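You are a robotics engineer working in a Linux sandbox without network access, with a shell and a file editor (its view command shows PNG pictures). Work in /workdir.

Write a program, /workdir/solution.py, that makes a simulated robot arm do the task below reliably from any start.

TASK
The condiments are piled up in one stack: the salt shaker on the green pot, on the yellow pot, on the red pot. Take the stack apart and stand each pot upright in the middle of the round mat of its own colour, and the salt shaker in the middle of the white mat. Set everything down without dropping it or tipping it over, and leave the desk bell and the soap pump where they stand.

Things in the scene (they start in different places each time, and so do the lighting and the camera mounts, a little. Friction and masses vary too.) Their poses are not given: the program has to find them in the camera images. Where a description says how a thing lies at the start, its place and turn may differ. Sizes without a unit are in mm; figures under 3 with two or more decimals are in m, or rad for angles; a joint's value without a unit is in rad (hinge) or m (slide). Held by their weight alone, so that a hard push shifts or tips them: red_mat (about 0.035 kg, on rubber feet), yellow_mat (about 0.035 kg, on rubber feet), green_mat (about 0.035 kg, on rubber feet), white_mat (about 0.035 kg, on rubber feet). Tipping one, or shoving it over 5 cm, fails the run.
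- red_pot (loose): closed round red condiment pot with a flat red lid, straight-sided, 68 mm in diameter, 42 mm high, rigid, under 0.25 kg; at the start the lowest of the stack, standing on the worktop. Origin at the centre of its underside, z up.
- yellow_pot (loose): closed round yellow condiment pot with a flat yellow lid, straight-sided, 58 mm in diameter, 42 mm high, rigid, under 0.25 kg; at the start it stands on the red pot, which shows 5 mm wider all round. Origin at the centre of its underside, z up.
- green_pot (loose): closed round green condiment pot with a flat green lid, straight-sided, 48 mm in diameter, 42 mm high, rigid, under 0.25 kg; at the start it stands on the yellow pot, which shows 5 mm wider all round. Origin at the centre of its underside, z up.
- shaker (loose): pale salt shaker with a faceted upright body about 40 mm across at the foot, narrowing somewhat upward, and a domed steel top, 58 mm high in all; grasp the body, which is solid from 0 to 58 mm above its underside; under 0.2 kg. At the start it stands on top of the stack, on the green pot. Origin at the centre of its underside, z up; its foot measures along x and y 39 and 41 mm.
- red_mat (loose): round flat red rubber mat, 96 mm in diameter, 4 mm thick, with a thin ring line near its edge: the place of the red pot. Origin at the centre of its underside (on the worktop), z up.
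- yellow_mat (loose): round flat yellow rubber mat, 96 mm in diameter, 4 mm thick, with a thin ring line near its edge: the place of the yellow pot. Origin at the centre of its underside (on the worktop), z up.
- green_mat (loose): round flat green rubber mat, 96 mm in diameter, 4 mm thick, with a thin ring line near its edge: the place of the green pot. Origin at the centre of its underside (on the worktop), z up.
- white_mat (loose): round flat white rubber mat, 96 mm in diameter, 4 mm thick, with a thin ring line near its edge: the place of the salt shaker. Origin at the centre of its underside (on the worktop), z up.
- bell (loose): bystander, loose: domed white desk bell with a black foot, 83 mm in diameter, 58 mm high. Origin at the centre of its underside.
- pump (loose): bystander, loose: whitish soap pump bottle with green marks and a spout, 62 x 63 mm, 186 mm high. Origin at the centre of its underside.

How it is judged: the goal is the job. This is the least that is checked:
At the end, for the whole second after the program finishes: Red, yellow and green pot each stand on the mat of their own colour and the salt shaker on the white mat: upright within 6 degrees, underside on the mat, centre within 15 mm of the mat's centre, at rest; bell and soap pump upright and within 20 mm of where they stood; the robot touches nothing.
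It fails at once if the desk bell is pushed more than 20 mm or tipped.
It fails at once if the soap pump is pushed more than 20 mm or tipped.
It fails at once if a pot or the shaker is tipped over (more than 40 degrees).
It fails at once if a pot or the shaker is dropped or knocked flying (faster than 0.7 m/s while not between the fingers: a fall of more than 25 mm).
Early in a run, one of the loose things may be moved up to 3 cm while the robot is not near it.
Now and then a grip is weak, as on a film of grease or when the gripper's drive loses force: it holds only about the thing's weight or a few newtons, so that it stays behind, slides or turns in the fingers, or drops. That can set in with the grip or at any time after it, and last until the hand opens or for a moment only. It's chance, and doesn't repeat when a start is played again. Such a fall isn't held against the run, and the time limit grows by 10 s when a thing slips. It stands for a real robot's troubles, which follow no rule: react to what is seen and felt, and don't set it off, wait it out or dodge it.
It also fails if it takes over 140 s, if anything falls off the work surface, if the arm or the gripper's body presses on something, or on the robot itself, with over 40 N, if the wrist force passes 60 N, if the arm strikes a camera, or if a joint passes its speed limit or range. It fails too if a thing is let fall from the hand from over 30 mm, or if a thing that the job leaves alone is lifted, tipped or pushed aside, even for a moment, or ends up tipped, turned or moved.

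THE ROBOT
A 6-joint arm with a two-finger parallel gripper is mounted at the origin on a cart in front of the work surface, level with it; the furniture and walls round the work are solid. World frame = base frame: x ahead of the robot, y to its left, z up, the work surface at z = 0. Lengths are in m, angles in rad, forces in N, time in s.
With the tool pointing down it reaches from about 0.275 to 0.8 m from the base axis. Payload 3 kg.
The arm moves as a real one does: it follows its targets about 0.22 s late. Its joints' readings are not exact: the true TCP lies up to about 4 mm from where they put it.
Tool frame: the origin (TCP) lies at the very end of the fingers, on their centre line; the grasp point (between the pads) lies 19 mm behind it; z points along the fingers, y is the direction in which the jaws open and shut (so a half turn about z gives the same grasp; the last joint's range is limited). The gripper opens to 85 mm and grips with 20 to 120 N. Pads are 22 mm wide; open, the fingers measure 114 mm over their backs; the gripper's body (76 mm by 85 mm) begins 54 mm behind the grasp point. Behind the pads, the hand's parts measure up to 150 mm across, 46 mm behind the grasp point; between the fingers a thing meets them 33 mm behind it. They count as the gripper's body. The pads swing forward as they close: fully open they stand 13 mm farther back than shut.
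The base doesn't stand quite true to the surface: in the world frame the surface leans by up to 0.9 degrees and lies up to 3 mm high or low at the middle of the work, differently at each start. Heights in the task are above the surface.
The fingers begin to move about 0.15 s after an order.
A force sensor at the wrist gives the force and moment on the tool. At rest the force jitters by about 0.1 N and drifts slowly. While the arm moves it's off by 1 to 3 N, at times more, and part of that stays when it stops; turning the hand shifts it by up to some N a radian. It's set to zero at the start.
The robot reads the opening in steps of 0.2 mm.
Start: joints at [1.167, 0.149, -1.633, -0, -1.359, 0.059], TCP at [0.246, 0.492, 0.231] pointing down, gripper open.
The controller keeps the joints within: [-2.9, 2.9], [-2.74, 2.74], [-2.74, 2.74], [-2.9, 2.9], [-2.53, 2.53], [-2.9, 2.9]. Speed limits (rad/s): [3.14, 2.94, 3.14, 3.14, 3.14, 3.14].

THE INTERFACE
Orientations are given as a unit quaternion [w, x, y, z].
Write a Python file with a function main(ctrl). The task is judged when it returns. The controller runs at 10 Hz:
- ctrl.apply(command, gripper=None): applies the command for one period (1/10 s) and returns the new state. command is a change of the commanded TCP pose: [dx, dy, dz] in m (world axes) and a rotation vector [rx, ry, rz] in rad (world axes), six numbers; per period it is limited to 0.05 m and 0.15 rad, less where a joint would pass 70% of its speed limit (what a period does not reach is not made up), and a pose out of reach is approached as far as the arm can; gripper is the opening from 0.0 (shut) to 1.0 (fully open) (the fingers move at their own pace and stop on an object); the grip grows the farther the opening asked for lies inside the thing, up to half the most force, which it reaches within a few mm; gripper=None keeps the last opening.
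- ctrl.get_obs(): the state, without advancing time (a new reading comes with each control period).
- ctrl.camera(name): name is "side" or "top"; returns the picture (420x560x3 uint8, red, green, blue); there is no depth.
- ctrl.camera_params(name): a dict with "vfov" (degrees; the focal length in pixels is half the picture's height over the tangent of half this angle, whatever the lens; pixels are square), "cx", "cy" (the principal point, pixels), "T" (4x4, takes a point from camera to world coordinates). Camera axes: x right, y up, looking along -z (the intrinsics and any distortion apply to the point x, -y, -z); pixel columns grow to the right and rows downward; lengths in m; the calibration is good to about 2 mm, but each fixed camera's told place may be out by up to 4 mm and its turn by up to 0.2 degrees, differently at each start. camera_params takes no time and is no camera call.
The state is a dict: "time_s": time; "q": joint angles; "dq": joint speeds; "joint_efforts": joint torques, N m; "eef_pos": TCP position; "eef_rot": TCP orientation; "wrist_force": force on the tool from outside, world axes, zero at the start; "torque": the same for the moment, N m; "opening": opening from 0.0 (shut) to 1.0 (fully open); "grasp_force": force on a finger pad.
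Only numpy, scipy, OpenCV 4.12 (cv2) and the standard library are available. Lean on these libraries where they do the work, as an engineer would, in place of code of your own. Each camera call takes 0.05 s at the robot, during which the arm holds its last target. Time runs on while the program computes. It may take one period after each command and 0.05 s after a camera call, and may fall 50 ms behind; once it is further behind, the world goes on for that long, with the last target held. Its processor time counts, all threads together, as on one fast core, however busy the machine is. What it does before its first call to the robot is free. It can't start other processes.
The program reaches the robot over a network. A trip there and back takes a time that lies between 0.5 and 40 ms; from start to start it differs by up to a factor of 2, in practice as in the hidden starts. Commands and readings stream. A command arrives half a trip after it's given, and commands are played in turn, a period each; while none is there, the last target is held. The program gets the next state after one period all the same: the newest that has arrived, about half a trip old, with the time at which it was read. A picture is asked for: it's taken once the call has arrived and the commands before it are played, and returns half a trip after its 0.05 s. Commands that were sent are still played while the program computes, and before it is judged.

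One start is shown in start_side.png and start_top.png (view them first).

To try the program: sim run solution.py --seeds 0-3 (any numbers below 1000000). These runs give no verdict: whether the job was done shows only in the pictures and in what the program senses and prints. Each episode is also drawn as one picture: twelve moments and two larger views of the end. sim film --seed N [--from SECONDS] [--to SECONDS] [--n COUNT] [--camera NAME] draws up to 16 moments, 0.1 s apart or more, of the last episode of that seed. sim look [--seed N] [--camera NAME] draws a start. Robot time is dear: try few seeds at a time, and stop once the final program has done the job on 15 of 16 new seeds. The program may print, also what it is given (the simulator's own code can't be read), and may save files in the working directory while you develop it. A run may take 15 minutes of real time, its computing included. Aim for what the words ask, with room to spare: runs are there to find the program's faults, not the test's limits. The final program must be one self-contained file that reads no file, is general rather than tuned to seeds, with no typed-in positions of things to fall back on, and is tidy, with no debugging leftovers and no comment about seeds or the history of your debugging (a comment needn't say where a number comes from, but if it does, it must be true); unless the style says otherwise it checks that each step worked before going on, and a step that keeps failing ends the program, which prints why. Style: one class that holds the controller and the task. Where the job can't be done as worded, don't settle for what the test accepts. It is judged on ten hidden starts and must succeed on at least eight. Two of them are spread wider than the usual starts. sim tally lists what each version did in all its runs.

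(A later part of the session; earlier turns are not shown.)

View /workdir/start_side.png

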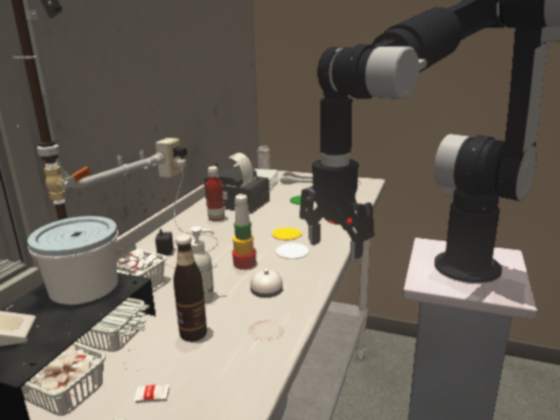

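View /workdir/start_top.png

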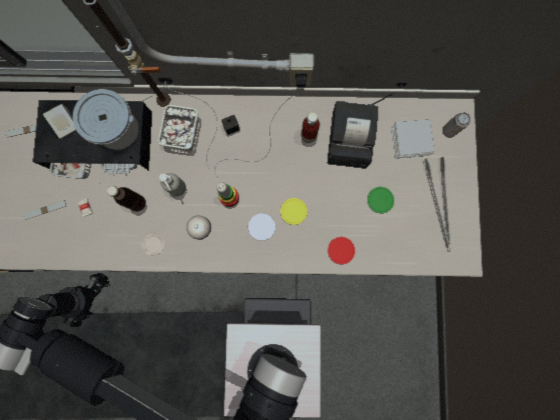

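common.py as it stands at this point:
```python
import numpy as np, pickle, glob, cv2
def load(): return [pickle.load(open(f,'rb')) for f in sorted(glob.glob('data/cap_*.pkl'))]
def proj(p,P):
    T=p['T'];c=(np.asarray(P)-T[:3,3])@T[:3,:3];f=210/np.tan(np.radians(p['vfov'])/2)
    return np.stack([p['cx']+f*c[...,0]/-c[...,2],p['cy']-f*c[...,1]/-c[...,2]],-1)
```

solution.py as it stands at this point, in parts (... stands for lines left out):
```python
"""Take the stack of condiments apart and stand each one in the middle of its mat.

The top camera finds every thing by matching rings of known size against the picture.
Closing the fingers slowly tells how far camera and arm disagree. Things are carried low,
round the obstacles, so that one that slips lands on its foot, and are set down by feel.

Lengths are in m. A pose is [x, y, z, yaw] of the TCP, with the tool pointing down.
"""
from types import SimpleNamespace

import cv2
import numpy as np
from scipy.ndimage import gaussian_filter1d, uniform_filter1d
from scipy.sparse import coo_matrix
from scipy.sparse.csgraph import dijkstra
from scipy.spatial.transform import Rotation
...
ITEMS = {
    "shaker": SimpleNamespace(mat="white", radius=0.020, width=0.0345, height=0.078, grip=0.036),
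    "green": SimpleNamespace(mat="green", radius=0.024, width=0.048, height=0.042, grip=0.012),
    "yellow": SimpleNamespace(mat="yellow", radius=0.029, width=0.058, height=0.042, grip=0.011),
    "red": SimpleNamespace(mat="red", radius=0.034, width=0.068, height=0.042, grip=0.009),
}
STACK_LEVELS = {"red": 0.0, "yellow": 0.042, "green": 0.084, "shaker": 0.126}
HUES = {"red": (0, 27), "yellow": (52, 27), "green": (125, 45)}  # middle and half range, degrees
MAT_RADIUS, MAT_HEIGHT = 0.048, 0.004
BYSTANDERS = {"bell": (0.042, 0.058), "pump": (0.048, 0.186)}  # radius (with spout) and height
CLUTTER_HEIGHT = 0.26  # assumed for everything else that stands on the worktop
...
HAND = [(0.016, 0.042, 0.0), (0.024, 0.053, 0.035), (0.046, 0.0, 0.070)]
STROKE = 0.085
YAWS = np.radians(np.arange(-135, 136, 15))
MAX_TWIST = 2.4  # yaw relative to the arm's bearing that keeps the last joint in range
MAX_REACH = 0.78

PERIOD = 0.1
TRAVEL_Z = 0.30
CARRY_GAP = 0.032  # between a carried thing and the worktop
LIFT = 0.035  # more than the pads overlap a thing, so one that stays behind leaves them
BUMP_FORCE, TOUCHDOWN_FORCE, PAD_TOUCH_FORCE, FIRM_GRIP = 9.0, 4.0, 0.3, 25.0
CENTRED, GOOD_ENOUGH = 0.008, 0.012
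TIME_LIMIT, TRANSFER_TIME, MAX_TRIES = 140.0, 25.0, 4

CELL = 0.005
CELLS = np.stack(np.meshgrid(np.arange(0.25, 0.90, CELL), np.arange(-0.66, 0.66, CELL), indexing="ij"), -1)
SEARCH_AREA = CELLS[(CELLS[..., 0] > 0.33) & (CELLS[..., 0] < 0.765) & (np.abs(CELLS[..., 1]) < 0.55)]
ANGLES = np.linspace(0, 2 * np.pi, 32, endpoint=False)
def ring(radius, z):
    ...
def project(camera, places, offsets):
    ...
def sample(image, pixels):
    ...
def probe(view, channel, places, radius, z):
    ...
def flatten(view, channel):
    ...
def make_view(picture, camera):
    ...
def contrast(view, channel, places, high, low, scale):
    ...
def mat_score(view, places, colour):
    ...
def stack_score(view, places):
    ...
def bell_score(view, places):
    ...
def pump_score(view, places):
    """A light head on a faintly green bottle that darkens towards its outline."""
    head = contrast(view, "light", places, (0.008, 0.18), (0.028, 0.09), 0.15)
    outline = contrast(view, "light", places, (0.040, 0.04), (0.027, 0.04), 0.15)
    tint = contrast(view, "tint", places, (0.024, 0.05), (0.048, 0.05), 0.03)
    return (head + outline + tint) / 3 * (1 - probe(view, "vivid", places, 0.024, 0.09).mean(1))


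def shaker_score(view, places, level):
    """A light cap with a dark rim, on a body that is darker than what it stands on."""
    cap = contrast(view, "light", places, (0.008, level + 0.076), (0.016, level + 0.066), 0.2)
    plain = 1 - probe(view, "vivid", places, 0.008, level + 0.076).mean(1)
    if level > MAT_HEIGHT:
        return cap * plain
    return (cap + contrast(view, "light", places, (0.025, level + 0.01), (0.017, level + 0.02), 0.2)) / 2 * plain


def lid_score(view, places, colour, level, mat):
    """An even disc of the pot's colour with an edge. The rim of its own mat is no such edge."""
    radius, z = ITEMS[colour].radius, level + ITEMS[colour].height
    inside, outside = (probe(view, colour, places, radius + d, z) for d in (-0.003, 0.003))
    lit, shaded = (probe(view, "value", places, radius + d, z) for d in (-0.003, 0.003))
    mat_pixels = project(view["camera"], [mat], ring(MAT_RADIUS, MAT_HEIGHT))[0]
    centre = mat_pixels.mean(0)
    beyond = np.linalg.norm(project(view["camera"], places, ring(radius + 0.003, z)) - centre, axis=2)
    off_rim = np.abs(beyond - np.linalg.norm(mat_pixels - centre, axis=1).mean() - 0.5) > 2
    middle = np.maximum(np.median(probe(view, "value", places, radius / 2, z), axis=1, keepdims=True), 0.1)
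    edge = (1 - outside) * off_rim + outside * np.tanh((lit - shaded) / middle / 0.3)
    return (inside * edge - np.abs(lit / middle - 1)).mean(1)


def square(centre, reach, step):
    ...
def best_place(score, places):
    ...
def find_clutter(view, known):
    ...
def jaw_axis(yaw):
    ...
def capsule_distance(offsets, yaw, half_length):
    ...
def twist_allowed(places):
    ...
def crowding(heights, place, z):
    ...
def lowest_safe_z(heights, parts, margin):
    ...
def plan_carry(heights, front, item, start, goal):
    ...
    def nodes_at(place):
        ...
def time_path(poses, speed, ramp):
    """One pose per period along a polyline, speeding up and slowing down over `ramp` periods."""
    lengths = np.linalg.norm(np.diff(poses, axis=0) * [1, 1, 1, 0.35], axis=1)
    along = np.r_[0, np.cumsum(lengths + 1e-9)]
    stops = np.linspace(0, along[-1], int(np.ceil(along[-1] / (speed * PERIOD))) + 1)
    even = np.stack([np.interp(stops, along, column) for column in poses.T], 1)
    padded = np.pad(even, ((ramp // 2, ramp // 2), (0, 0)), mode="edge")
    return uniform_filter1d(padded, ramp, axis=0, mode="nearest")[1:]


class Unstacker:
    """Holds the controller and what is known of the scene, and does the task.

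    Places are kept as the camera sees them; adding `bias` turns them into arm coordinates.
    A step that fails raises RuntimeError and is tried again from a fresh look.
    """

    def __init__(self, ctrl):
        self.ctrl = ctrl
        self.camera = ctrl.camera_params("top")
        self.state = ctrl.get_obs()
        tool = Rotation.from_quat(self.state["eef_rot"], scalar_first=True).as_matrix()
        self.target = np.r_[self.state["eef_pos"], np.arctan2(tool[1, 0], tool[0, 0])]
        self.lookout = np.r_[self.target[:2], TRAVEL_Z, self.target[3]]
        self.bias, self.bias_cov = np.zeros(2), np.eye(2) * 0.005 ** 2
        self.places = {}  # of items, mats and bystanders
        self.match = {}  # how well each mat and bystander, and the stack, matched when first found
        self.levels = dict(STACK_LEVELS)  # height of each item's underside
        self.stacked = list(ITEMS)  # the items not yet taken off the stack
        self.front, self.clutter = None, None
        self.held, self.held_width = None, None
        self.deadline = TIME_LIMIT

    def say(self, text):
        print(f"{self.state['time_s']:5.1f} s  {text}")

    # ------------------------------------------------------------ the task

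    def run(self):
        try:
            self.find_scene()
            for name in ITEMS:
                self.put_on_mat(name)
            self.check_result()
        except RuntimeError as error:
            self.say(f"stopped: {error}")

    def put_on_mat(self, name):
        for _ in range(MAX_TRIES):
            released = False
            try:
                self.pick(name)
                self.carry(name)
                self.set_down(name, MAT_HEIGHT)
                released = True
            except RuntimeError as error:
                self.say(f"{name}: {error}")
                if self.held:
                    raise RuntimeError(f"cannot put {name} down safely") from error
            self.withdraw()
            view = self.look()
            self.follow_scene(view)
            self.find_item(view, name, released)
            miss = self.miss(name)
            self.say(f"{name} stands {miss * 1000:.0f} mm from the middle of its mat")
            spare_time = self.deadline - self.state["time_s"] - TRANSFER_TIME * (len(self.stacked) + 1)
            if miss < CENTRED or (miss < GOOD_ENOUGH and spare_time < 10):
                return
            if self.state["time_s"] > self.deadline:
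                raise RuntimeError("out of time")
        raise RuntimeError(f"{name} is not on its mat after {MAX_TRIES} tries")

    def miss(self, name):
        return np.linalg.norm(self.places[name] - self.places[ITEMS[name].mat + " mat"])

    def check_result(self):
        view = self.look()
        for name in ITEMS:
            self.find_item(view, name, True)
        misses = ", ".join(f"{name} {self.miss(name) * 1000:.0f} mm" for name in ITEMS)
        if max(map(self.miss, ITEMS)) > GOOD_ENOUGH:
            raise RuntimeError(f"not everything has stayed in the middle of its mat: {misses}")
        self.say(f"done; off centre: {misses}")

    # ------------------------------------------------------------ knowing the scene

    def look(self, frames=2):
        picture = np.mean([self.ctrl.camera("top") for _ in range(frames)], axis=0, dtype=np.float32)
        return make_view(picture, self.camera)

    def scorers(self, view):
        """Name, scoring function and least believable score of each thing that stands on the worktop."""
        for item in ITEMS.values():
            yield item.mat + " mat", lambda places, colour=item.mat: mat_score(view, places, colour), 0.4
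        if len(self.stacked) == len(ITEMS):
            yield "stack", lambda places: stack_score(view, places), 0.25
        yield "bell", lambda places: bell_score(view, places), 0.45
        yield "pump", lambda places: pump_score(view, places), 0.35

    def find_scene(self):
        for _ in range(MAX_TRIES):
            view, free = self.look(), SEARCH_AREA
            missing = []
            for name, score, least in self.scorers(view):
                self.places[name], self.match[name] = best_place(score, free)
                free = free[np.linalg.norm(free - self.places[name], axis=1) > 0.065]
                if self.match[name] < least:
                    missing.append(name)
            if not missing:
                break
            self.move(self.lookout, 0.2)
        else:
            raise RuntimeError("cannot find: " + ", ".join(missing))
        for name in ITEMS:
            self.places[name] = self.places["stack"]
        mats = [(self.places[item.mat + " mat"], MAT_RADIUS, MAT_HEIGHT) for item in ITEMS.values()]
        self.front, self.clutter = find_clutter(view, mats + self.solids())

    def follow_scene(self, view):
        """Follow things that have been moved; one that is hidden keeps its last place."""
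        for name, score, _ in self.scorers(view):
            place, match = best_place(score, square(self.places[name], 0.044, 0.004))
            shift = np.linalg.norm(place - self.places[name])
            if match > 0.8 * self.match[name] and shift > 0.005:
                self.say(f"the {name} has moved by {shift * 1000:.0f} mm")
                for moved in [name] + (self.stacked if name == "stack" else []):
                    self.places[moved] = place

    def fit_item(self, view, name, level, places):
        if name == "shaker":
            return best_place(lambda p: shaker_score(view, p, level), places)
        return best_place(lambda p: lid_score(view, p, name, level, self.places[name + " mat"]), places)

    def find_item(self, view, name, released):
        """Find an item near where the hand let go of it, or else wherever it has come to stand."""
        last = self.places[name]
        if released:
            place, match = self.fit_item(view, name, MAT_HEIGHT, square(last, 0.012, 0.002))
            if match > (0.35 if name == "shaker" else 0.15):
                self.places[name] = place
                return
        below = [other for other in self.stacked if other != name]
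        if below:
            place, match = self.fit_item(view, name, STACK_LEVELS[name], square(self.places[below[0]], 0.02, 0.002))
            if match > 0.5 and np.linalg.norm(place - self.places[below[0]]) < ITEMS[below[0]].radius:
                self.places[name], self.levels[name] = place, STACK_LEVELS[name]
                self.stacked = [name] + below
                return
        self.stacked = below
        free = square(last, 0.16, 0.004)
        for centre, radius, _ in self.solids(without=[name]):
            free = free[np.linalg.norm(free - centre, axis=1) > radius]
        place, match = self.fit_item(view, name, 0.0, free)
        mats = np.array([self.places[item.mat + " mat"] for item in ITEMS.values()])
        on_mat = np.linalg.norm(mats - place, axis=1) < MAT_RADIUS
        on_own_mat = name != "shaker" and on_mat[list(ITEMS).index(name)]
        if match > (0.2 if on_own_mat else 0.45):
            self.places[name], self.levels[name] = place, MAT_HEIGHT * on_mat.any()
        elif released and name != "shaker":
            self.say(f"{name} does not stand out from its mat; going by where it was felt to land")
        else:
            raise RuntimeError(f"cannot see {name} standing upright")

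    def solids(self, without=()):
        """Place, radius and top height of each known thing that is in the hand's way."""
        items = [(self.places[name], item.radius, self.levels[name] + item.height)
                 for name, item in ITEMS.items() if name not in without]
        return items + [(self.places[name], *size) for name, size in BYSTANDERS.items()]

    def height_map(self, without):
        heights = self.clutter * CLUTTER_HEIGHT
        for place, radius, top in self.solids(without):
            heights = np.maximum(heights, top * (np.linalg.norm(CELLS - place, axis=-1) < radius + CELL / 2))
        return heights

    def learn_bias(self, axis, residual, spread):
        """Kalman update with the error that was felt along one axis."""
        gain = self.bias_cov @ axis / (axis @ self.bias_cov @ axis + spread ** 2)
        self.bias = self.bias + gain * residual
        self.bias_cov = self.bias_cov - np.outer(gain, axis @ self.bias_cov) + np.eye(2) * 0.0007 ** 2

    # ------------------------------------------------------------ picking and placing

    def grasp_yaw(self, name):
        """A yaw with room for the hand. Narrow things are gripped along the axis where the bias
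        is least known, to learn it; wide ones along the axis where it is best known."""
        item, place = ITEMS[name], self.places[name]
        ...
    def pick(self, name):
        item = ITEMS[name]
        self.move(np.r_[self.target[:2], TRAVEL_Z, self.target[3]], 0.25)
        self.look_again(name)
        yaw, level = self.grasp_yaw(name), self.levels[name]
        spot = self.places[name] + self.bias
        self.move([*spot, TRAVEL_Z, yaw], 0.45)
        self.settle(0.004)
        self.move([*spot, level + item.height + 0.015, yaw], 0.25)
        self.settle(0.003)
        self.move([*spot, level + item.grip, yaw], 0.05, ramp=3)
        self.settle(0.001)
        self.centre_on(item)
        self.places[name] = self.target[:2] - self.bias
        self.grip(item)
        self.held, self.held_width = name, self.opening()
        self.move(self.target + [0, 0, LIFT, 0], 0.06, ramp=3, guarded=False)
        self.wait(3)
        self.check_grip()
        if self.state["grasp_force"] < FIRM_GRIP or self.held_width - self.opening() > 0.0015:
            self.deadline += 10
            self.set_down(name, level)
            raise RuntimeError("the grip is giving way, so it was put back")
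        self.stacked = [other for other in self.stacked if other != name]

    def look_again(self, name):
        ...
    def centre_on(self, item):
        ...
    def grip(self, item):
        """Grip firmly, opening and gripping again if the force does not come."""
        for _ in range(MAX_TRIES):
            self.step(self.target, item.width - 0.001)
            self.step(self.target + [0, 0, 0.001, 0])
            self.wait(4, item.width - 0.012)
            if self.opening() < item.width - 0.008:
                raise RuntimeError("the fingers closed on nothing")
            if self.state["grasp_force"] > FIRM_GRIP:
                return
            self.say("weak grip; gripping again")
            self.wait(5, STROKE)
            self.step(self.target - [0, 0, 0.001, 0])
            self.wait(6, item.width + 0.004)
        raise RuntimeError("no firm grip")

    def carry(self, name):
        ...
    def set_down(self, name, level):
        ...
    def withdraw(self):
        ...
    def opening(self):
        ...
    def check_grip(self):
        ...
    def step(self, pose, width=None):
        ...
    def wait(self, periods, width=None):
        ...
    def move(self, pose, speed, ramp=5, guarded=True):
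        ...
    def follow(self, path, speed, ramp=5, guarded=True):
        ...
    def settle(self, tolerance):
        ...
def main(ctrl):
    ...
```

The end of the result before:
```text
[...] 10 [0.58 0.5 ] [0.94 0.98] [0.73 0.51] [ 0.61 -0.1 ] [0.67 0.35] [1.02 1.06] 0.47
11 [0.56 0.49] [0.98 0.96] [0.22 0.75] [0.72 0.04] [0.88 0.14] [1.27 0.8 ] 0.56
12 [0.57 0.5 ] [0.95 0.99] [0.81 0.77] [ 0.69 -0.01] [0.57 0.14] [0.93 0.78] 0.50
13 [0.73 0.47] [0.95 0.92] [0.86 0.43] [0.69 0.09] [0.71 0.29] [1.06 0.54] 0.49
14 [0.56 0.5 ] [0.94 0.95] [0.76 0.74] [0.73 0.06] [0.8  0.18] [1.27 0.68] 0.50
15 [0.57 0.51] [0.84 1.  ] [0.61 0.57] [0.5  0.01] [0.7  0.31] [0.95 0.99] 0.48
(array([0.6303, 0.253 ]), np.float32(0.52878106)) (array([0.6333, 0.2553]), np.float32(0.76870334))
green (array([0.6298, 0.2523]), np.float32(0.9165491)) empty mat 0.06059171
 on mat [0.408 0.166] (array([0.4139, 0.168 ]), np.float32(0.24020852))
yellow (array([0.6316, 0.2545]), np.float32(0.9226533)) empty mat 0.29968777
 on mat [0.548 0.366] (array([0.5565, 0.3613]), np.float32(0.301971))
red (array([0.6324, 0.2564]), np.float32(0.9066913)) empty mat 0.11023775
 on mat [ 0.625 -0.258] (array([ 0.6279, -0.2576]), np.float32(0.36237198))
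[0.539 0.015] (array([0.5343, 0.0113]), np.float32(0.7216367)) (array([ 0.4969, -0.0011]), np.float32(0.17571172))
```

```bash
cd /workdir; python3 - <<'E'
s=open('solution.py').read()
s=s.replace("""    return (head + outline + tint) / 3 * (1 - probe(view, "vivid", places, 0.024, 0.09).mean(1))""",
"""    pale = (probe(view, "light", places, 0.022, 0.11) > 0.4) * (1 - probe(view, "vivid", places, 0.022, 0.11))
    return (head + outline + 2 * tint) / 4 * pale.mean(1)""")
open('solution.py','w').write(s)
E
sed '/^def main/,$d' solution.py > exp2.py; cat >> exp2.py <<'E'
np.set_printoptions(precision=2,suppress=True,linewidth=200)
class X(Unstacker):
    def centre_on(self,item):
        axis=jaw_axis(self.target[3]);print('ITEM',item,'axis',axis,'bias',self.bias)
        for off,stp in((0,.002),(.005,.002),(-.005,.002),(.004,.001),(-.004,.001)):
            w=min(STROKE,item.width+.018)
            self.wait(4,w);self.move(self.target-[*(off*axis),0,0],.03,ramp=1);self.wait(5)
            r=[self.step(self.target) for _ in range(4)];f0=np.mean([o['wrist_force'] for o in r],0);t0=np.mean([o['torque'] for o in r],0)
            rows=[]
            while self.opening()>item.width+.0003 and len(rows)<30:
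                w=max(w-stp,item.width-.0005);o=self.step(self.target,w);dt=o['torque']-t0
                rows.append((self.opening()*1e3,o['grasp_force'],(o['wrist_force']-f0)[:2]@axis,np.array([-dt[1],dt[0]])@axis/.2,(o['wrist_force']-f0)[2]))
            print('offset',off);print(np.array(rows).T)
    def run(self):
        self.find_scene()
        self.put_on_mat('shaker');self.pick('green')
def main(ctrl): X(ctrl).run()
E
sim run exp2.py --seeds 0
```

```text
seed 0: ran (59.26 s, 0.52 s of it while the program computed)
  peaks (forces smoothed over 0.04 s; joint_speed as a share of its limit): {'wrist_N': 13.7, 'joint_speed': 0.24}
  printed:
    ITEM namespace(mat='white', radius=0.02, width=0.0345, height=0.078, grip=0.036) axis [ 0. -1.] bias [0. 0.]
    offset 0
    [[52.42 51.03 48.95 46.88 45.03 42.95 40.87 39.02 36.95 34.87 34.18]
     [ 0.    0.    0.    0.    0.    0.    0.    0.    0.16  1.36  7.02]
     [-0.05 -0.12  0.02 -0.1  -0.08 -0.05 -0.04 -0.12 -0.19  1.04  0.35]
     [-0.02 -0.01  0.02 -0.04 -0.01  0.01 -0.03  0.01 -0.26  0.67  0.34]
     [-0.07 -0.06 -0.09 -0.05 -0.09  0.08  0.02  0.11  0.31  1.16  4.17]]
    offset 0.005
    [[52.42 51.03 48.95 46.88 45.03 42.95 40.87 39.02 36.95 34.87 34.18]
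     [ 0.    0.    0.    0.    0.32  0.02  0.05  0.04  0.04  1.36  7.04]
     [-0.19  0.05 -0.08 -0.12  0.67  0.02  0.04 -0.   -0.04 -1.05  0.07]
     [ 0.06 -0.02  0.02 -0.01  0.72  0.01  0.13  0.07  0.06 -0.59  0.22]
     [ 0.04 -0.18 -0.15 -0.23  0.08 -0.1   0.3   0.27  0.18  0.61  3.6 ]]
    offset -0.005
    [[52.42 51.03 48.95 46.88 45.03 42.95 40.87 39.02 36.95 34.87 34.18]
     [ 0.    0.    0.    0.    0.31  0.03  0.05  0.04  0.04  1.23  6.76]
     [-0.1  -0.05 -0.13  0.21 -0.71 -0.35 -0.53 -0.33 -0.25  0.92  0.43]
     [-0.07 -0.05  0.01  0.03 -0.61 -0.05 -0.22 -0.11 -0.17  0.72  0.24]
     [-0.1  -0.1  -0.07  0.01  0.25  0.19  0.3   0.21  0.17  1.1   3.61]]
    offset 0.004
    [[52.42 51.72 50.57 49.65 48.72 47.57 46.64 45.72 44.57 43.64 42.72 41.56 40.64 39.72 38.56 37.64 36.72 35.79 34.64]
     [ 0.    0.    0.    0.    0.    0.    0.    0.    0.    0.    0.14  0.04  0.07  0.05  0.06  0.06  0.06  0.06  2.6 ]
     [ 0.01  0.03 -0.01 -0.11 -0.08 -0.15 -0.04 -0.04  0.02  0.02  0.41  0.17  0.36  0.29  0.38  0.3   0.37  0.19  0.71]
     [ 0.01  0.   -0.   -0.02 -0.    0.03 -0.02  0.02 -0.03  0.04  0.27  0.11  0.2   0.18  0.19  0.16  0.13  0.17  0.73]
     [ 0.05  0.18  0.18  0.2  -0.04 -0.04  0.1   0.05  0.07  0.11  0.4   0.18  0.28  0.22  0.11  0.1   0.25  0.21  2.06]]
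    offset -0.004
    [[52.42 51.72 50.57 49.65 48.72 47.57 46.64 45.72 44.57 43.64 42.72 41.56 40.64 39.72 38.56 37.64 36.72 35.79 34.64]
     [ 0.    0.    0.    0.    0.    0.    0.    0.    0.    0.    0.19  0.05  0.07  0.05  0.07  0.06  0.06  0.06  2.44]
     [-0.23 -0.16 -0.16 -0.03 -0.16 -0.11 -0.16 -0.15  0.   -0.08 -0.52 -0.28 -0.18 -0.22 -0.37 -0.23 -0.15 -0.22 -0.7 ]
     [-0.04 -0.1  -0.02 -0.1  -0.06 -0.09 -0.05 -0.06 -0.09 -0.01 -0.44 -0.13 -0.28 -0.14 -0.18 -0.23 -0.13 -0.18 -0.54]
     [-0.01  0.11  0.05  0.21  0.17  0.14  0.1   0.1  -0.04  0.15  0.36  0.13  0.49  0.23  0.39  0.39  0.41  0.33  2.05]]
     35.1 s  the yellow mat has moved by 17 mm
     35.1 s  shaker stands 6 mm from the middle of its mat
    ITEM namespace(mat='green', radius=0.024, width=0.048, height=0.042, grip=0.012) axis [ 0. -1.] bias [0. 0.]
    offset 0
    [[66.04 64.42 62.35 60.5  58.42 56.34 54.5  52.42 50.57 48.49 47.57]
     [ 0.    0.    0.    0.    0.    0.    0.    0.    0.    0.    4.33]
     [-0.08 -0.03 -0.12  0.01  0.05 -0.16 -0.16 -0.02  0.25  0.07 -0.16]
     [ 0.    0.02 -0.02 -0.01 -0.09  0.02  0.01  0.01  0.12  0.09 -0.52]
     [ 0.    0.04 -0.14 -0.05 -0.1  -0.01  0.08 -0.16  0.23  0.15  2.71]]
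    offset 0.005
    [[66.04 64.42 62.35 60.5  58.42 56.34 54.5  52.42 50.57 48.49 47.57]
     [ 0.    0.    0.    0.    0.    0.    0.    0.    0.    0.    4.48]
     [ 0.11 -0.36 -0.11 -0.22 -0.52 -0.14 -0.48 -0.06 -0.16 -0.19  0.26]
     [-0.03  0.02  0.06 -0.09 -0.19 -0.01 -0.12  0.04 -0.01 -0.03  0.24]
     [ 0.01  0.01 -0.13  0.03  0.08  0.16 -0.1   0.05  0.13  0.13  2.57]]
    offset -0.005
    [[66.04 64.42 62.35 60.5  58.42 56.34 54.5  52.42 50.57 48.49 47.57]
     [ 0.    0.    0.    0.    0.47  0.    0.    0.    0.    0.    4.48]
     [-0.04 -0.03  0.08 -0.02 -0.45 -0.27 -0.03 -0.15 -0.38 -0.43 -0.37]
     [-0.07 -0.01  0.02 -0.01 -0.79 -0.13 -0.06  0.01 -0.03 -0.01 -0.68]
     [-0.19 -0.2  -0.24 -0.18  0.69  0.04  0.18  0.28  0.07  0.21  2.86]]
    offset 0.004
    [[66.04 65.12 64.19 63.27 62.12 61.19 60.27 59.11 58.19 57.27 56.11 55.19 54.26 53.11 52.19 51.26 50.11 49.18 48.26]
     [ 0.    0.    0.    0.    0.    0.    0.    0.    0.    0.    0.    0.02  0.    0.    0.    0.    0.    0.    0.  ]
     [ 0.14  0.26  0.16  0.24  0.23  0.2   0.06  0.16  0.27  0.27  0.23  0.28  0.11  0.34  0.38  0.46  0.41  0.4   0.42]
     [ 0.02 -0.02 -0.02 -0.05 -0.   -0.01  0.04  0.01  0.04 -0.02  0.02  0.07  0.    0.03  0.02  0.05  0.02  0.01  0.05]
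     [ 0.02 -0.17 -0.15 -0.14 -0.21 -0.2  -0.18 -0.19 -0.09 -0.21 -0.19  0.11 -0.05 -0.07 -0.01 -0.09 -0.11 -0.26 -0.25]]
    offset -0.004
    [[66.04 65.12 64.19 63.27 62.12 61.19 60.27 59.11 58.19 57.27 56.11 55.19 54.26 53.11 52.19 51.26 50.11 49.18 48.26]
     [ 0.    0.    0.    0.    0.    0.    0.    0.    0.    0.    0.    0.    0.    0.    0.    0.    0.    0.    0.  ]
     [-0.41 -0.42 -0.24 -0.36 -0.3  -0.35 -0.47 -0.14 -0.38 -0.28 -0.28 -0.3  -0.5  -0.2  -0.55 -0.24 -0.2  -0.11  0.02]
     [-0.02 -0.05 -0.01  0.01 -0.07  0.01 -0.01 -0.02  0.01 -0.02 -0.03 -0.08 -0.15 -0.01 -0.02 -0.   -0.02 -0.03 -0.02]
     [ 0.06 -0.09 -0.07 -0.14 -0.07 -0.35 -0.15 -0.21 -0.19 -0.12 -0.27 -0.2  -0.03 -0.23 -0.11 -0.07  0.2  -0.12 -0.34]]
seed 0 drawn, picture: /workdir/pics/film_18_0.png
1 run
```

```bash
cd /workdir; python3 - <<'E'
s=open('solution.py').read()
def rep(a,b):
    global s
    assert s.count(a)==1,a
    s=s.replace(a,b)
def cut(a,b,new):
    global s
    i=s.index(a);j=s.index(b,i);s=s[:i]+new+s[j:]
rep("""Closing the fingers slowly tells how far camera and arm disagree. Things are carried low,
round the obstacles, so that one that slips lands on its foot, and are set down by feel.""",
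"""Things are carried low, round the obstacles, so that one that slips lands on its foot, and
are set down by feel. Seeing where each one ends up tells how far camera and arm disagree.""")
rep("BUMP_FORCE, TOUCHDOWN_FORCE, PAD_TOUCH_FORCE, FIRM_GRIP = 9.0, 4.0, 0.3, 25.0","BUMP_FORCE, TOUCHDOWN_FORCE, FIRM_GRIP = 9.0, 4.0, 25.0")
cut("    def learn_bias","    # ------------------------------------------------------------ picking",'''    def learn_bias(self, seen_before, picked, placed, seen_after):
        """Kalman update of the bias from one transfer, given the hand's pose at either end.

        The jaws centre an item along their own axis; its offset across them is carried along.
        """
        across = [np.array([np.cos(pose[3]), np.sin(pose[3])]) for pose in (picked, placed)]
        carried = np.outer(across[1], across[0])
        expected = placed[:2] + carried @ (seen_before + self.bias - picked[:2]) - self.bias
        effect = carried - np.eye(2)
        gain = self.bias_cov @ effect.T @ np.linalg.inv(effect @ self.bias_cov @ effect.T + np.eye(2) * 0.0025 ** 2)
        self.bias = self.bias + gain @ (seen_after - expected)
        self.bias_cov = self.bias_cov - gain @ effect @ self.bias_cov

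''')
cut("    def centre_on","    def grip(","")
rep("""        self.centre_on(item)
        self.places[name] = self.target[:2] - self.bias
""","")
rep("""            self.step(self.target, item.width - 0.001)
            self.step(self.target + [0, 0, 0.001, 0])
""","""            for gap in (0.019, 0.014, 0.009, 0.004, -0.001):
                self.step(self.target, min(item.width + gap, STROKE))
            self.step(self.target + [0, 0, 0.001, 0])  # the pads creep forward as they tighten
""")
rep("""            self.wait(5, STROKE)
            self.step(self.target - [0, 0, 0.001, 0])
            self.wait(6, item.width + 0.004)
""","""            self.wait(6, STROKE)
            self.step(self.target - [0, 0, 0.001, 0])
""")
rep("""        self.move([*spot, level + item.grip, yaw], 0.05, ramp=3)
        self.settle(0.001)
""","""        self.step(self.target, min(item.width + 0.036, STROKE))
        self.move([*spot, level + item.grip, yaw], 0.05, ramp=3)
        self.settle(0.0015)
""")
rep("""                self.pick(name)
                self.carry(name)
                self.set_down(name, MAT_HEIGHT)
""","""                self.pick(name)
                seen_before, picked = self.places[name], self.target
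                self.carry(name)
                self.set_down(name, MAT_HEIGHT)
                placed = self.target
""")
rep("""            self.find_item(view, name, released)
""","""            if self.find_item(view, name, released):
                self.learn_bias(seen_before, picked, placed, self.places[name])
""")
rep('''wherever it has come to stand."""''','''wherever it has come to stand.

        Tells whether it was seen where it was released.
        """''')
rep("""                self.places[name] = place
                return
""","""                self.places[name] = place
                return True
""")
rep("""[name] + below
                return
""","""[name] + below
                return False
""")
rep("""standing upright")
""","""standing upright")
        return False
""")
cut("def shaker_score","def lid_score",'''def shaker_score(view, places, level):
    """A light cap with a dark rim, on a body that is darker than what it stands on."""
    cap = contrast(view, "light", places, (0.008, level + 0.076), (0.016, level + 0.066), 0.2)
    plain = 1 - probe(view, "vivid", places, 0.008, level + 0.076).mean(1)
    if level > MAT_HEIGHT:
        return cap * plain
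    return (cap + contrast(view, "light", places, (0.025, level + 0.01), (0.017, level + 0.02), 0.2)) / 2 * plain


def cap_edge_score(view, places, level):
    """The outline of the shaker's cap: less telling than `shaker_score`, but more exact."""
    inside, outside = (probe(view, "light", places, radius, level + 0.07) for radius in (0.012, 0.017))
    return np.abs(inside - outside).mean(1)


''')
rep("""            return best_place(lambda p: shaker_score(view, p, level), places)
""","""            place, match = best_place(lambda p: shaker_score(view, p, level), places)
            return best_place(lambda p: cap_edge_score(view, p, level), square(place, 0.002, 0.001))[0], match
""")
open('solution.py','w').write(s)
E
cat > devtail.py <<'E'
import pickle,time as _t
class Dev(Unstacker):
    def __init__(s,c):
        s.rec=[];s.log=[];s.ev=[];super().__init__(c)
    def step(s,pose,width=None):
        o=super().step(pose,width);s.log.append((s.target.copy(),width,o));return o
    def look(s,frames=2):
        p=np.mean([s.ctrl.camera("top") for _ in range(frames)],axis=0,dtype=np.float32)
        s.rec.append(dict(t=s.state['time_s'],pic=p.astype(np.float16),frames=frames,target=s.target.copy(),places=dict(s.places),stacked=list(s.stacked),levels=dict(s.levels),bias=s.bias.copy()))
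        return make_view(p,s.camera)
    def learn_bias(s,*a):
        super().learn_bias(*a);s.ev.append((len(s.rec)-1,a))
        s.say('   yaw %.0f>%.0f seen-cmd %s bias %s z %.1f'%(np.degrees(a[1][3]),np.degrees(a[2][3]),np.round((a[3]-a[2][:2])*1e3,1),np.round(s.bias*1e3,1),a[2][2]*1e3))
def main(ctrl):
    d=Dev(ctrl)
    try: d.run()
    finally:
        k='%d_%d'%(_t.time(),abs(d.camera['T'][0,3])*1e6);print('rec',k)
        pickle.dump(dict(rec=d.rec,log=d.log,ev=d.ev,cam=d.camera,match=d.match),open('data/run_%s.pkl'%k,'wb'))
E
cat > mkdev.sh <<'E'
sed '/^def main/,$d' solution.py > dev.py; cat devtail.py >> dev.py
E
sh mkdev.sh; sim run dev.py --seeds 1-4
```

```text
seed 1: ran (99.28 s, 1.06 s of it while the program computed)
  peaks (forces smoothed over 0.04 s; joint_speed as a share of its limit): {'wrist_N': 40.21, 'joint_speed': 0.29}
  printed:
      2.8 s  the pump has moved by 8 mm
      8.6 s  shaker: it slipped out of the fingers
     12.0 s  the red mat has moved by 21 mm
     12.0 s  the pump has moved by 9 mm
     12.0 s  shaker stands 159 mm from the middle of its mat
     14.3 s  the pump has moved by 10 mm
     20.5 s  the pump has moved by 9 mm
     31.6 s  the pump has moved by 17 mm
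     31.6 s     yaw -0>-0 seen-cmd [1.3 1.5] bias [-0.  -1.2] z 41.5
     31.6 s  shaker stands 2 mm from the middle of its mat
     41.2 s  the pump has moved by 11 mm
     54.7 s  the pump has moved by 11 mm
     54.7 s     yaw -90>-75 seen-cmd [-2.8 -0.8] bias [ 2.2 -1.1] z 18.0
     54.7 s  green stands 3 mm from the middle of its mat
     76.3 s     yaw -30>-60 seen-cmd [-0.5  3.7] bias [ 1.  -1.6] z 15.0
     76.3 s  yellow stands 3 mm from the middle of its mat
     97.7 s     yaw -60>-60 seen-cmd [-0.4  1. ] bias [ 1.  -1.7] z 12.0
     97.7 s  red stands 1 mm from the middle of its mat
     97.7 s  done; off centre: shaker 2 mm, green 3 mm, yellow 3 mm, red 1 mm
    rec 1799222954_391937
seed 2: ran (107.26 s, 1.23 s of it while the program computed)
  peaks (forces smoothed over 0.04 s; joint_speed as a share of its limit): {'wrist_N': 38.74, 'joint_speed': 0.35}
  printed:
      2.7 s  the green mat has moved by 29 mm
     20.3 s     yaw 0>0 seen-cmd [-12.6   1.6] bias [ 0.  -1.3] z 39.5
     20.3 s  shaker stands 13 mm from the middle of its mat
     23.8 s  the pump has moved by 7 mm
     30.6 s  the pump has moved by 10 mm
     41.1 s  the white mat has moved by 7 mm
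     41.1 s     yaw -90>-90 seen-cmd [-7.3  1.1] bias [ 5.8 -1.3] z 40.0
     41.1 s  shaker stands 1 mm from the middle of its mat
     66.8 s     yaw -0>-15 seen-cmd [-8.3  2.6] bias [ 5.7 -1.9] z 10.5
     66.8 s  green stands 3 mm from the middle of its mat
     87.0 s     yaw -0>45 seen-cmd [-4.  -7.1] bias [2.7 0.5] z 15.0
     87.0 s  yellow stands 9 mm from the middle of its mat
    105.6 s     yaw 0>0 seen-cmd [-1.5  1.1] bias [2.6 0.1] z 15.0
    105.6 s  red stands 2 mm from the middle of its mat
    105.6 s  done; off centre: shaker 1 mm, green 3 mm, yellow 9 mm, red 2 mm
    rec 1799222969_355319
seed 3: ran (109.11 s, 1.32 s of it while the program computed)
  peaks (forces smoothed over 0.04 s; joint_speed as a share of its limit): {'wrist_N': 46.73, 'joint_speed': 0.33}
  printed:
      9.0 s  the red mat has moved by 20 mm
     20.8 s     yaw 0>-30 seen-cmd [ -3.6 -15.1] bias [6.3 9.5] z 41.0
     20.8 s  shaker stands 15 mm from the middle of its mat
     38.8 s  the white mat has moved by 8 mm
     38.8 s     yaw 60>45 seen-cmd [  4.9 -13.2] bias [-1.6 14. ] z 40.5
     38.8 s  shaker stands 5 mm from the middle of its mat
     60.0 s     yaw -75>-75 seen-cmd [  4.1 -18.4] bias [-2.2 13.9] z 17.0
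     60.0 s  green stands 5 mm from the middle of its mat
     82.4 s     yaw -30>-30 seen-cmd [ 3.9 -9.4] bias [-2.9 12.5] z 14.5
     82.4 s  yellow stands 5 mm from the middle of its mat
    107.5 s     yaw -30>-45 seen-cmd [ 5.9 -8.5] bias [-3.8 11.7] z 15.5
    107.5 s  red stands 5 mm from the middle of its mat
    107.5 s  done; off centre: shaker 5 mm, green 5 mm, yellow 5 mm, red 5 mm
    rec 1799222954_353452
seed 4: ran (86.13 s, 1.13 s of it while the program computed)
  peaks (forces smoothed over 0.04 s; joint_speed as a share of its limit): {'wrist_N': 31.59, 'joint_speed': 0.3}
  printed:
      9.3 s  the red mat has moved by 18 mm
     20.8 s     yaw 0>0 seen-cmd [1.  0.3] bias [ 0.  -0.2] z 40.5
     20.8 s  shaker stands 1 mm from the middle of its mat
     43.6 s     yaw -90>-90 seen-cmd [0.6 1.7] bias [-0.4 -0.2] z 16.0
     43.6 s  green stands 2 mm from the middle of its mat
     64.7 s     yaw 0>-45 seen-cmd [1.6 0.5] bias [-0.7 -0.3] z 17.0
     64.7 s  yellow stands 1 mm from the middle of its mat
     84.5 s     yaw -30>-30 seen-cmd [-0.3 -0.5] bias [-0.6  0. ] z 15.5
     84.5 s  red stands 1 mm from the middle of its mat
     84.5 s  done; off centre: shaker 1 mm, green 2 mm, yellow 1 mm, red 1 mm
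    rec 1799222931_388653
seed 1 drawn, picture: /workdir/pics/film_22_1.png
seed 2 drawn, picture: /workdir/pics/film_22_2.png
seed 3 drawn, picture: /workdir/pics/film_22_3.png
seed 4 drawn, picture: /workdir/pics/film_22_4.png
4 run
```

```bash
cd /workdir; cat > t7.py <<'E'
from common import *;import sys
np.set_printoptions(precision=1,suppress=True,linewidth=200)
for k in sys.argv[1:]:
    d=pickle.load(open(glob.glob('data/run_*%s.pkl'%k)[0],'rb'));L=d['log'];print('==',k)
    F=np.array([np.linalg.norm(l[2]['wrist_force']) for l in L]);i=0
    while i<len(L):
        if F[i]>8:
            j=i
            while F[j]>8:j+=1
            m=i+F[i:j].argmax();c,w,o=L[m]
            print('t %.1f n %d z %.1f'%(o['time_s'],j-i,c[2]*1e3),o['wrist_force'],'open %.1f grip %.0f'%(o['opening']*85,o['grasp_force']),F[i-1:j+1]);i=j
        i+=1
E
python3 t7.py 391937 355319 353452 388653
cat > t8.py <<'E'
from common import *;import sys
np.set_printoptions(precision=1,suppress=True,linewidth=200)
d=pickle.load(open(glob.glob('data/run_*%s.pkl'%sys.argv[1])[0],'rb'))
for c,w,o in d['log']:
    if float(sys.argv[2])<=o['time_s']<=float(sys.argv[3]): print('%.1f'%o['time_s'],c[:3]*1e3,o['eef_pos']*1e3,w and round(w*1e3,1),'%.1f %.1f'%(o['opening']*85,o['grasp_force']),o['wrist_force'],o['torque']*10)
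E
python3 t8.py 391937 6 9; python3 t8.py 355319 6.3 9.5
```

View /workdir/pics/film_22_2.png

```text
== 391937
t 7.8 n 4 z 163.0 [-2.3  1.3 24. ] open 30.5 grip 58 [ 1.4 14.4 24.1  8.3  9.3  6.9]
t 19.5 n 6 z 164.9 [-2.4  1.3 24.3] open 30.5 grip 59 [ 0.5 13.8 24.4 24.3 24.4 24.4 24.2  2.3]
t 27.5 n 2 z 41.5 [-2.7  0.1 11.7] open 30.2 grip 61 [ 5.8 11.5 12.   2.8]
t 40.3 n 7 z 102.8 [-3.4  1.2 26.4] open 46.4 grip 58 [ 1.3  9.4 22.6 26.4 26.6 26.6 26.6 24.4  2.2]
t 49.7 n 3 z 18.0 [-2.8  0.1 14.2] open 46.2 grip 63 [ 1.1  8.3 13.8 14.5  2.3]
t 62.8 n 7 z 55.9 [-2.9  1.3 30.7] open 56.3 grip 60 [ 1.1  9.7 25.6 30.8 30.8 30.9 30.8 29.8  1.1]
t 72.0 n 2 z 15.0 [-2.1  3.5  9.6] open 56.1 grip 65 [ 6.3  9.9 10.4  1.7]
t 84.9 n 7 z 10.0 [-4.   1.6 40.3] open 66.3 grip 60 [ 0.9 13.  34.1 40.4 40.5 40.4 40.4 23.5  1.7]
== 355319
t 8.0 n 6 z 168.8 [-2.4 -2.  24.5] open 30.7 grip 58 [ 1.7  9.8 24.6 24.6 24.6 24.7 24.5  2.4]
t 16.3 n 2 z 39.5 [-3.   0.1 11.3] open 30.5 grip 60 [ 5.9 10.2 11.7  0.7]
t 29.6 n 6 z 46.8 [-3.8 -3.6 26.2] open 30.7 grip 58 [ 4.3 14.8 26.6 26.5 26.5 26.7 24.   0.9]
t 36.2 n 2 z 40.0 [-3.6  0.7 11.6] open 30.7 grip 61 [ 5.9 11.6 12.1  0.4]
t 48.9 n 6 z 102.8 [-3.2 -2.3 25.5] open 46.0 grip 57 [ 6.9 21.  25.7 25.6 25.6 25.8 24.9  4.5]
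t 62.0 n 2 z 10.5 [ 0.   1.3 10.5] open 45.7 grip 62 [ 6.3 10.  10.6  1.4]
t 74.7 n 6 z 55.9 [-5.4 -1.7 33.1] open 55.9 grip 56 [ 6.8 25.5 33.3 33.4 33.6 33.5 30.5  1.4]
t 83.7 n 3 z 15.0 [-3.  -0.8 16.9] open 55.7 grip 65 [ 1.5  9.4 16.1 17.2  1.8]
t 95.0 n 7 z 15.8 [-4.8 -1.1 38.6] open 66.3 grip 59 [ 0.2 12.6 37.7 38.8 38.8 38.8 38.9 29.8  2.1]
t 102.1 n 2 z 15.0 [-2.3 -0.6 12.8] open 66.0 grip 68 [ 7.5 12.7 13.   1.5]
== 353452
t 7.9 n 5 z 163.0 [-2.2 -0.8 24.8] open 29.8 grip 58 [ 1.8 24.7 24.9 24.9 24.9 23.9  1.4]
t 16.8 n 2 z 41.0 [-2.1 -3.3 15. ] open 29.6 grip 61 [ 7.5 14.4 15.5  0.8]
t 28.4 n 5 z 46.8 [-2.4 -2.  24.5] open 30.2 grip 58 [ 6.7 24.7 24.7 24.7 24.7 21.3  2.8]
t 35.4 n 2 z 40.5 [-1.1 -1.3 11.3] open 30.0 grip 61 [ 2.6 10.7 11.4  1.8]
t 47.1 n 7 z 97.0 [-4.8  1.  30.7] open 46.2 grip 57 [ 0.4  9.  28.6 31.1 31.  31.  30.9 27.6  1.9]
t 55.1 n 3 z 17.0 [-2.2  0.2 14.2] open 46.0 grip 62 [ 0.5  9.1 13.5 14.4  1.1]
t 67.9 n 7 z 54.0 [-10.5   1.5  37.2] open 56.3 grip 55 [ 4.3 10.1 38.6 37.8 37.7 37.7 37.8 28.3  1.9]
t 77.7 n 2 z 14.5 [-1.3  0.6 11.6] open 56.1 grip 65 [ 6.2 11.3 11.7  1.2]
t 90.5 n 7 z 10.0 [-13.4   0.3  47.5] open 66.3 grip 55 [ 4.1 12.4 49.4 46.7 46.7 46.7 46.8 20.4  3. ]
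t 103.5 n 2 z 15.5 [-3.3 -3.3 13.6] open 65.8 grip 69 [ 7.  12.2 14.3  2.2]
== 388653
t 8.2 n 6 z 163.0 [-1.7  0.6 20.8] open 30.7 grip 59 [ 0.7 12.5 20.8 20.9 20.9 20.8 20.8  3.1]
t 17.1 n 2 z 40.5 [-3.  -0.8 12. ] open 30.5 grip 61 [ 6.4 11.6 12.4  2.3]
t 29.6 n 8 z 97.0 [-1.1  1.  21.9] open 46.4 grip 59 [ 3.3  8.3 16.4 21.9 22.  21.8 21.9 21.9  8.2  1.7]
t 51.9 n 6 z 65.7 [-0.1  1.3 23.3] open 56.3 grip 62 [ 6.2 17.8 23.  23.4 23.2 23.2 23.4  1.6]
t 60.6 n 3 z 17.0 [-3.7  3.3 15.7] open 56.3 grip 65 [ 1.4  8.8 14.7 16.5  1.5]
t 73.2 n 7 z 11.9 [-0.9  5.5 31.5] open 66.3 grip 63 [ 4.4 11.2 25.7 31.9 31.8 31.9 31.8 30.6  2.5]
t 80.4 n 2 z 15.5 [-1.9  1.2 12.4] open 66.3 grip 68 [ 3.9 12.3 12.6  2. ]
6.1 [529.7  46.  181. ] [529.8  46.3 192.5] None 70.4 0.0 [-0.3  0.4  0.2] [ 0.  -0.1 -0.1]
6.2 [529.7  46.  176.3] [529.8  46.3 187.7] None 70.4 0.0 [-0.5  0.8  0.1] [0.1 0.  0. ]
6.3 [529.7  46.  171.5] [529.8  46.3 183. ] None 70.4 0.0 [-0.2  0.  -0.1] [0.  0.1 0. ]
6.4 [529.7  46.  166.8] [529.8  46.3 178.2] None 70.4 0.0 [-0.7  0.5  0.1] [0.1 0.  0. ]
6.5 [529.7  46.  163.6] [529.8  46.3 173.5] None 70.4 0.0 [-0.2 -0.3 -0.4] [-0.1 -0.  -0.1]
6.6 [529.7  46.  162. ] [529.8  46.3 169.1] None 70.4 0.0 [-0.6  0.1 -0.1] [ 0.  -0.2 -0.2]
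6.7 [529.7  46.  162. ] [529.7  46.3 165.8] None 70.4 0.0 [-0.9 -0.3  0.5] [-0.   0.1  0.1]
6.8 [529.7  46.  162. ] [529.7  46.3 163.9] None 70.4 0.0 [-0.5  0.1 -0.3] [0. 0. 0.]
6.9 [529.7  46.  162. ] [529.8  46.3 163.1] None 70.4 0.0 [-0.4  0.  -0. ] [-0.1  0.   0. ]
7.0 [529.7  46.  162. ] [529.9  46.3 162.9] 53.5 70.4 0.0 [-0.3  0.2  0. ] [-0.1 -0.   0. ]
7.1 [529.7  46.  162. ] [529.9  46.3 162.8] 48.5 68.1 0.0 [-0.2  0.1 -0. ] [ 0.  -0.1 -0.1]
7.2 [529.7  46.  162. ] [529.8  46.3 162.7] 43.5 53.8 0.0 [-0.5  0.1  0.1] [-0.   0.1 -0. ]
7.3 [529.7  46.  162. ] [529.8  46.3 162.6] 38.5 46.2 0.0 [-0.3 -0.1  0. ] [0.  0.  0.1]
7.4 [529.7  46.  162. ] [529.8  46.3 162.6] 33.5 41.1 0.0 [-0.4 -0.   0. ] [ 0.  -0.1 -0.1]
7.5 [529.7  46.  163. ] [529.8  46.3 162.6] None 36.0 0.3 [-0.4 -1.1  0.9] [-1.7 -0.1  0. ]
7.6 [529.7  46.  163. ] [529.8  46.3 162.6] 22.5 33.5 2.1 [-0.6  0.4  1.1] [0.8 0.2 0.1]
7.7 [529.7  46.  163. ] [529.9  46.3 162.8] 22.5 31.4 34.5 [-1.7  0.6 14.3] [2.  1.8 0.6]
7.8 [529.7  46.  163. ] [530.   46.3 162.8] 22.5 30.5 58.1 [-2.3  1.3 24. ] [2.9 3.  0.4]
7.9 [529.7  46.  163. ] [529.9  46.3 162.7] 22.5 30.2 59.8 [-0.7  0.1  8.3] [0.1 0.7 0.3]
8.0 [529.7  46.  164.9] [529.9  46.3 162.7] None 30.2 60.1 [-0.8  0.1  9.2] [0.2 0.9 0.4]
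8.1 [529.7  46.  168.8] [529.9  46.3 162.7] None 30.7 45.1 [-0.5  0.   6.9] [-0.2  0.2  0.3]
8.2 [529.7  46.  174.7] [529.9  46.3 162.7] None 30.9 43.9 [-0.5  0.2  6.5] [-0.   0.2  0.4]
8.3 [529.7  46.  180.5] [528.5  46.1 162.8] None 30.9 43.1 [0.4 0.4 4.6] [ 0.4 -2.5  0.1]
8.4 [529.7  46.  186.3] [527.   45.9 165.5] None 30.9 31.2 [-0.5  0.4  2. ] [1.  0.2 0. ]
8.5 [529.7  46.  192.2] [527.5  45.9 173.2] None 29.8 26.8 [-0.4 -0.   1.1] [-0.8  0.6 -0. ]
8.6 [529.7  46.  196.1] [529.6  46.2 182.8] None 24.2 0.5 [-0.3 -0.5  3.2] [-0.9 -0.4  0. ]
8.7 [529.7  46.  196.1] [529.4  46.2 188.2] 85.0 22.4 0.0 [-0.6 -0.  -0.7] [ 0.2  0.  -0.1]
8.8 [529.7  46.  196.1] [529.1  46.2 191.9] 85.0 24.9 0.0 [-0.2  0.2 -0.1] [-0.1  0.1 -0.1]
8.9 [529.7  46.  196.1] [529.5  46.2 194.3] 85.0 39.5 0.0 [-0.7 -0.3 -0. ] [-0.1 -0.1 -0.1]
9.0 [529.7  46.  196.1] [529.6  46.3 195.4] 85.0 54.3 0.0 [-0.5  0.1 -0.2] [ 0.  -0.1  0. ]
6.3 [532.4 157.6 166.8] [532.6 157.8 178.7] None 70.4 0.0 [-0.1 -0.  -0. ] [0. 0. 0.]
6.4 [532.4 157.6 163.6] [532.6 157.8 173.9] None 70.4 0.0 [-0.  -0.3 -0.1] [-0.1 -0.  -0. ]
6.5 [532.4 157.6 162. ] [532.5 157.8 169.4] None 70.4 0.0 [ 0.3 -0.7 -0.4] [0.1 0.1 0. ]
6.6 [532.4 157.6 162. ] [532.5 157.8 166. ] None 70.4 0.0 [-0.4 -0.6 -0.1] [ 0.  -0.  -0.2]
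6.7 [532.4 157.6 162. ] [532.5 157.8 164. ] None 70.4 0.0 [ 0.2  0.2 -0.3] [ 0.  -0.   0.1]
6.8 [532.4 157.6 162. ] [532.5 157.8 163.2] None 70.4 0.0 [ 0.2 -0.2  0.2] [ 0.  -0.   0.1]
6.9 [532.4 157.6 162. ] [532.6 157.8 162.9] 53.5 70.4 0.0 [ 0.1 -0.1  0.3] [0.  0.  0.1]
7.0 [532.4 157.6 162. ] [532.6 157.8 162.8] 48.5 69.0 0.0 [0.1 0.  0. ] [-0.1 -0.  -0.1]
7.1 [532.4 157.6 162. ] [532.6 157.8 162.7] 43.5 55.2 0.0 [ 0.  -0.2  0.2] [ 0.1 -0.  -0.1]
7.2 [532.4 157.6 162. ] [532.6 157.8 162.6] 38.5 47.1 0.0 [-0.2 -0.1  0.1] [ 0.1 -0.1  0. ]
7.3 [532.4 157.6 162. ] [532.6 157.8 162.6] 33.5 42.0 0.0 [-0.2 -0.2  0.1] [-0.1 -0.1  0.1]
7.4 [532.4 157.6 163. ] [532.6 157.8 162.6] None 37.2 0.0 [-0.2 -0.1  0.1] [-0. -0.  0.]
7.5 [532.4 157.6 163. ] [532.6 157.8 162.6] 22.5 33.5 2.0 [-0.2 -0.6  1.6] [-1.1  0.3 -0.1]
7.6 [532.4 157.6 163. ] [532.6 157.8 162.7] 22.5 32.3 18.7 [-1.2 -1.4  9.7] [-2.7  1.9 -0.2]
7.7 [532.4 157.6 163. ] [532.7 157.8 162.9] 22.5 30.7 57.8 [-2.4 -2.  24.4] [-4.   5.4 -0.4]
7.8 [532.4 157.6 163. ] [532.7 157.8 162.9] 22.5 30.7 57.8 [-2.5 -1.9 24.4] [-4.   5.3 -0.3]
7.9 [532.4 157.6 164.9] [532.7 157.8 162.9] None 30.7 57.8 [-2.5 -1.9 24.4] [-4.   5.5 -0.5]
8.0 [532.4 157.6 168.8] [532.7 157.8 162.9] None 30.7 57.8 [-2.4 -2.  24.5] [-4.   5.5 -0.3]
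8.1 [532.4 157.6 174.7] [532.7 157.8 162.9] None 30.7 57.8 [-1.7 -1.6 24.4] [-3.3  4.6 -0.4]
8.2 [532.4 157.6 180.5] [531.9 157.6 163.1] None 30.5 58.6 [1.6 0.1 1.8] [ 0.7 -2.9  0. ]
8.3 [532.4 157.6 186.3] [529.4 156.6 164.3] None 30.5 58.9 [-0.4 -0.2 -2.2] [ 0.   0.1 -0.1]
8.4 [532.4 157.6 192.2] [530.  156.8 171.7] None 30.5 58.9 [ 0.5 -1.  -1.6] [ 0.1 -0.1 -0. ]
8.5 [532.4 157.6 196.1] [531.7 157.5 181. ] None 30.5 58.9 [ 0.6 -0.6 -1. ] [ 0.1 -0.2  0. ]
8.6 [532.4 157.6 198. ] [532.3 157.7 188.5] None 30.5 58.9 [-0.  -0.4 -1.6] [ 0.1 -0.2 -0. ]
8.7 [532.4 157.6 198. ] [532.5 157.8 193.5] None 30.5 58.9 [ 0.8 -0.4 -2.1] [0.1 0.  0.2]
8.8 [532.4 157.6 198. ] [532.6 157.8 196.3] None 30.5 58.9 [-0.1 -0.6 -1.2] [ 0.  -0.1  0.1]
8.9 [532.4 157.6 198. ] [532.6 157.8 197.5] None 30.5 58.9 [-0.  -0.1 -1.4] [-0.1 -0.1  0.1]
9.3 [535.9 158.1 198. ] [532.5 157.8 198.4] None 30.5 58.9 [-0.  -0.3 -1.5] [ 0.   0.1 -0. ]
9.4 [541.1 158.5 195. ] [533.3 158.1 199.4] None 30.5 58.9 [-0.3 -0.5 -1.4] [-0.   0.1  0. ]
9.5 [549.5 159.  191.4] [536.3 158.7 202.1] None 30.5 58.9 [-0.3 -0.4 -1. ] [ 0.2  0.2 -0.1]
```

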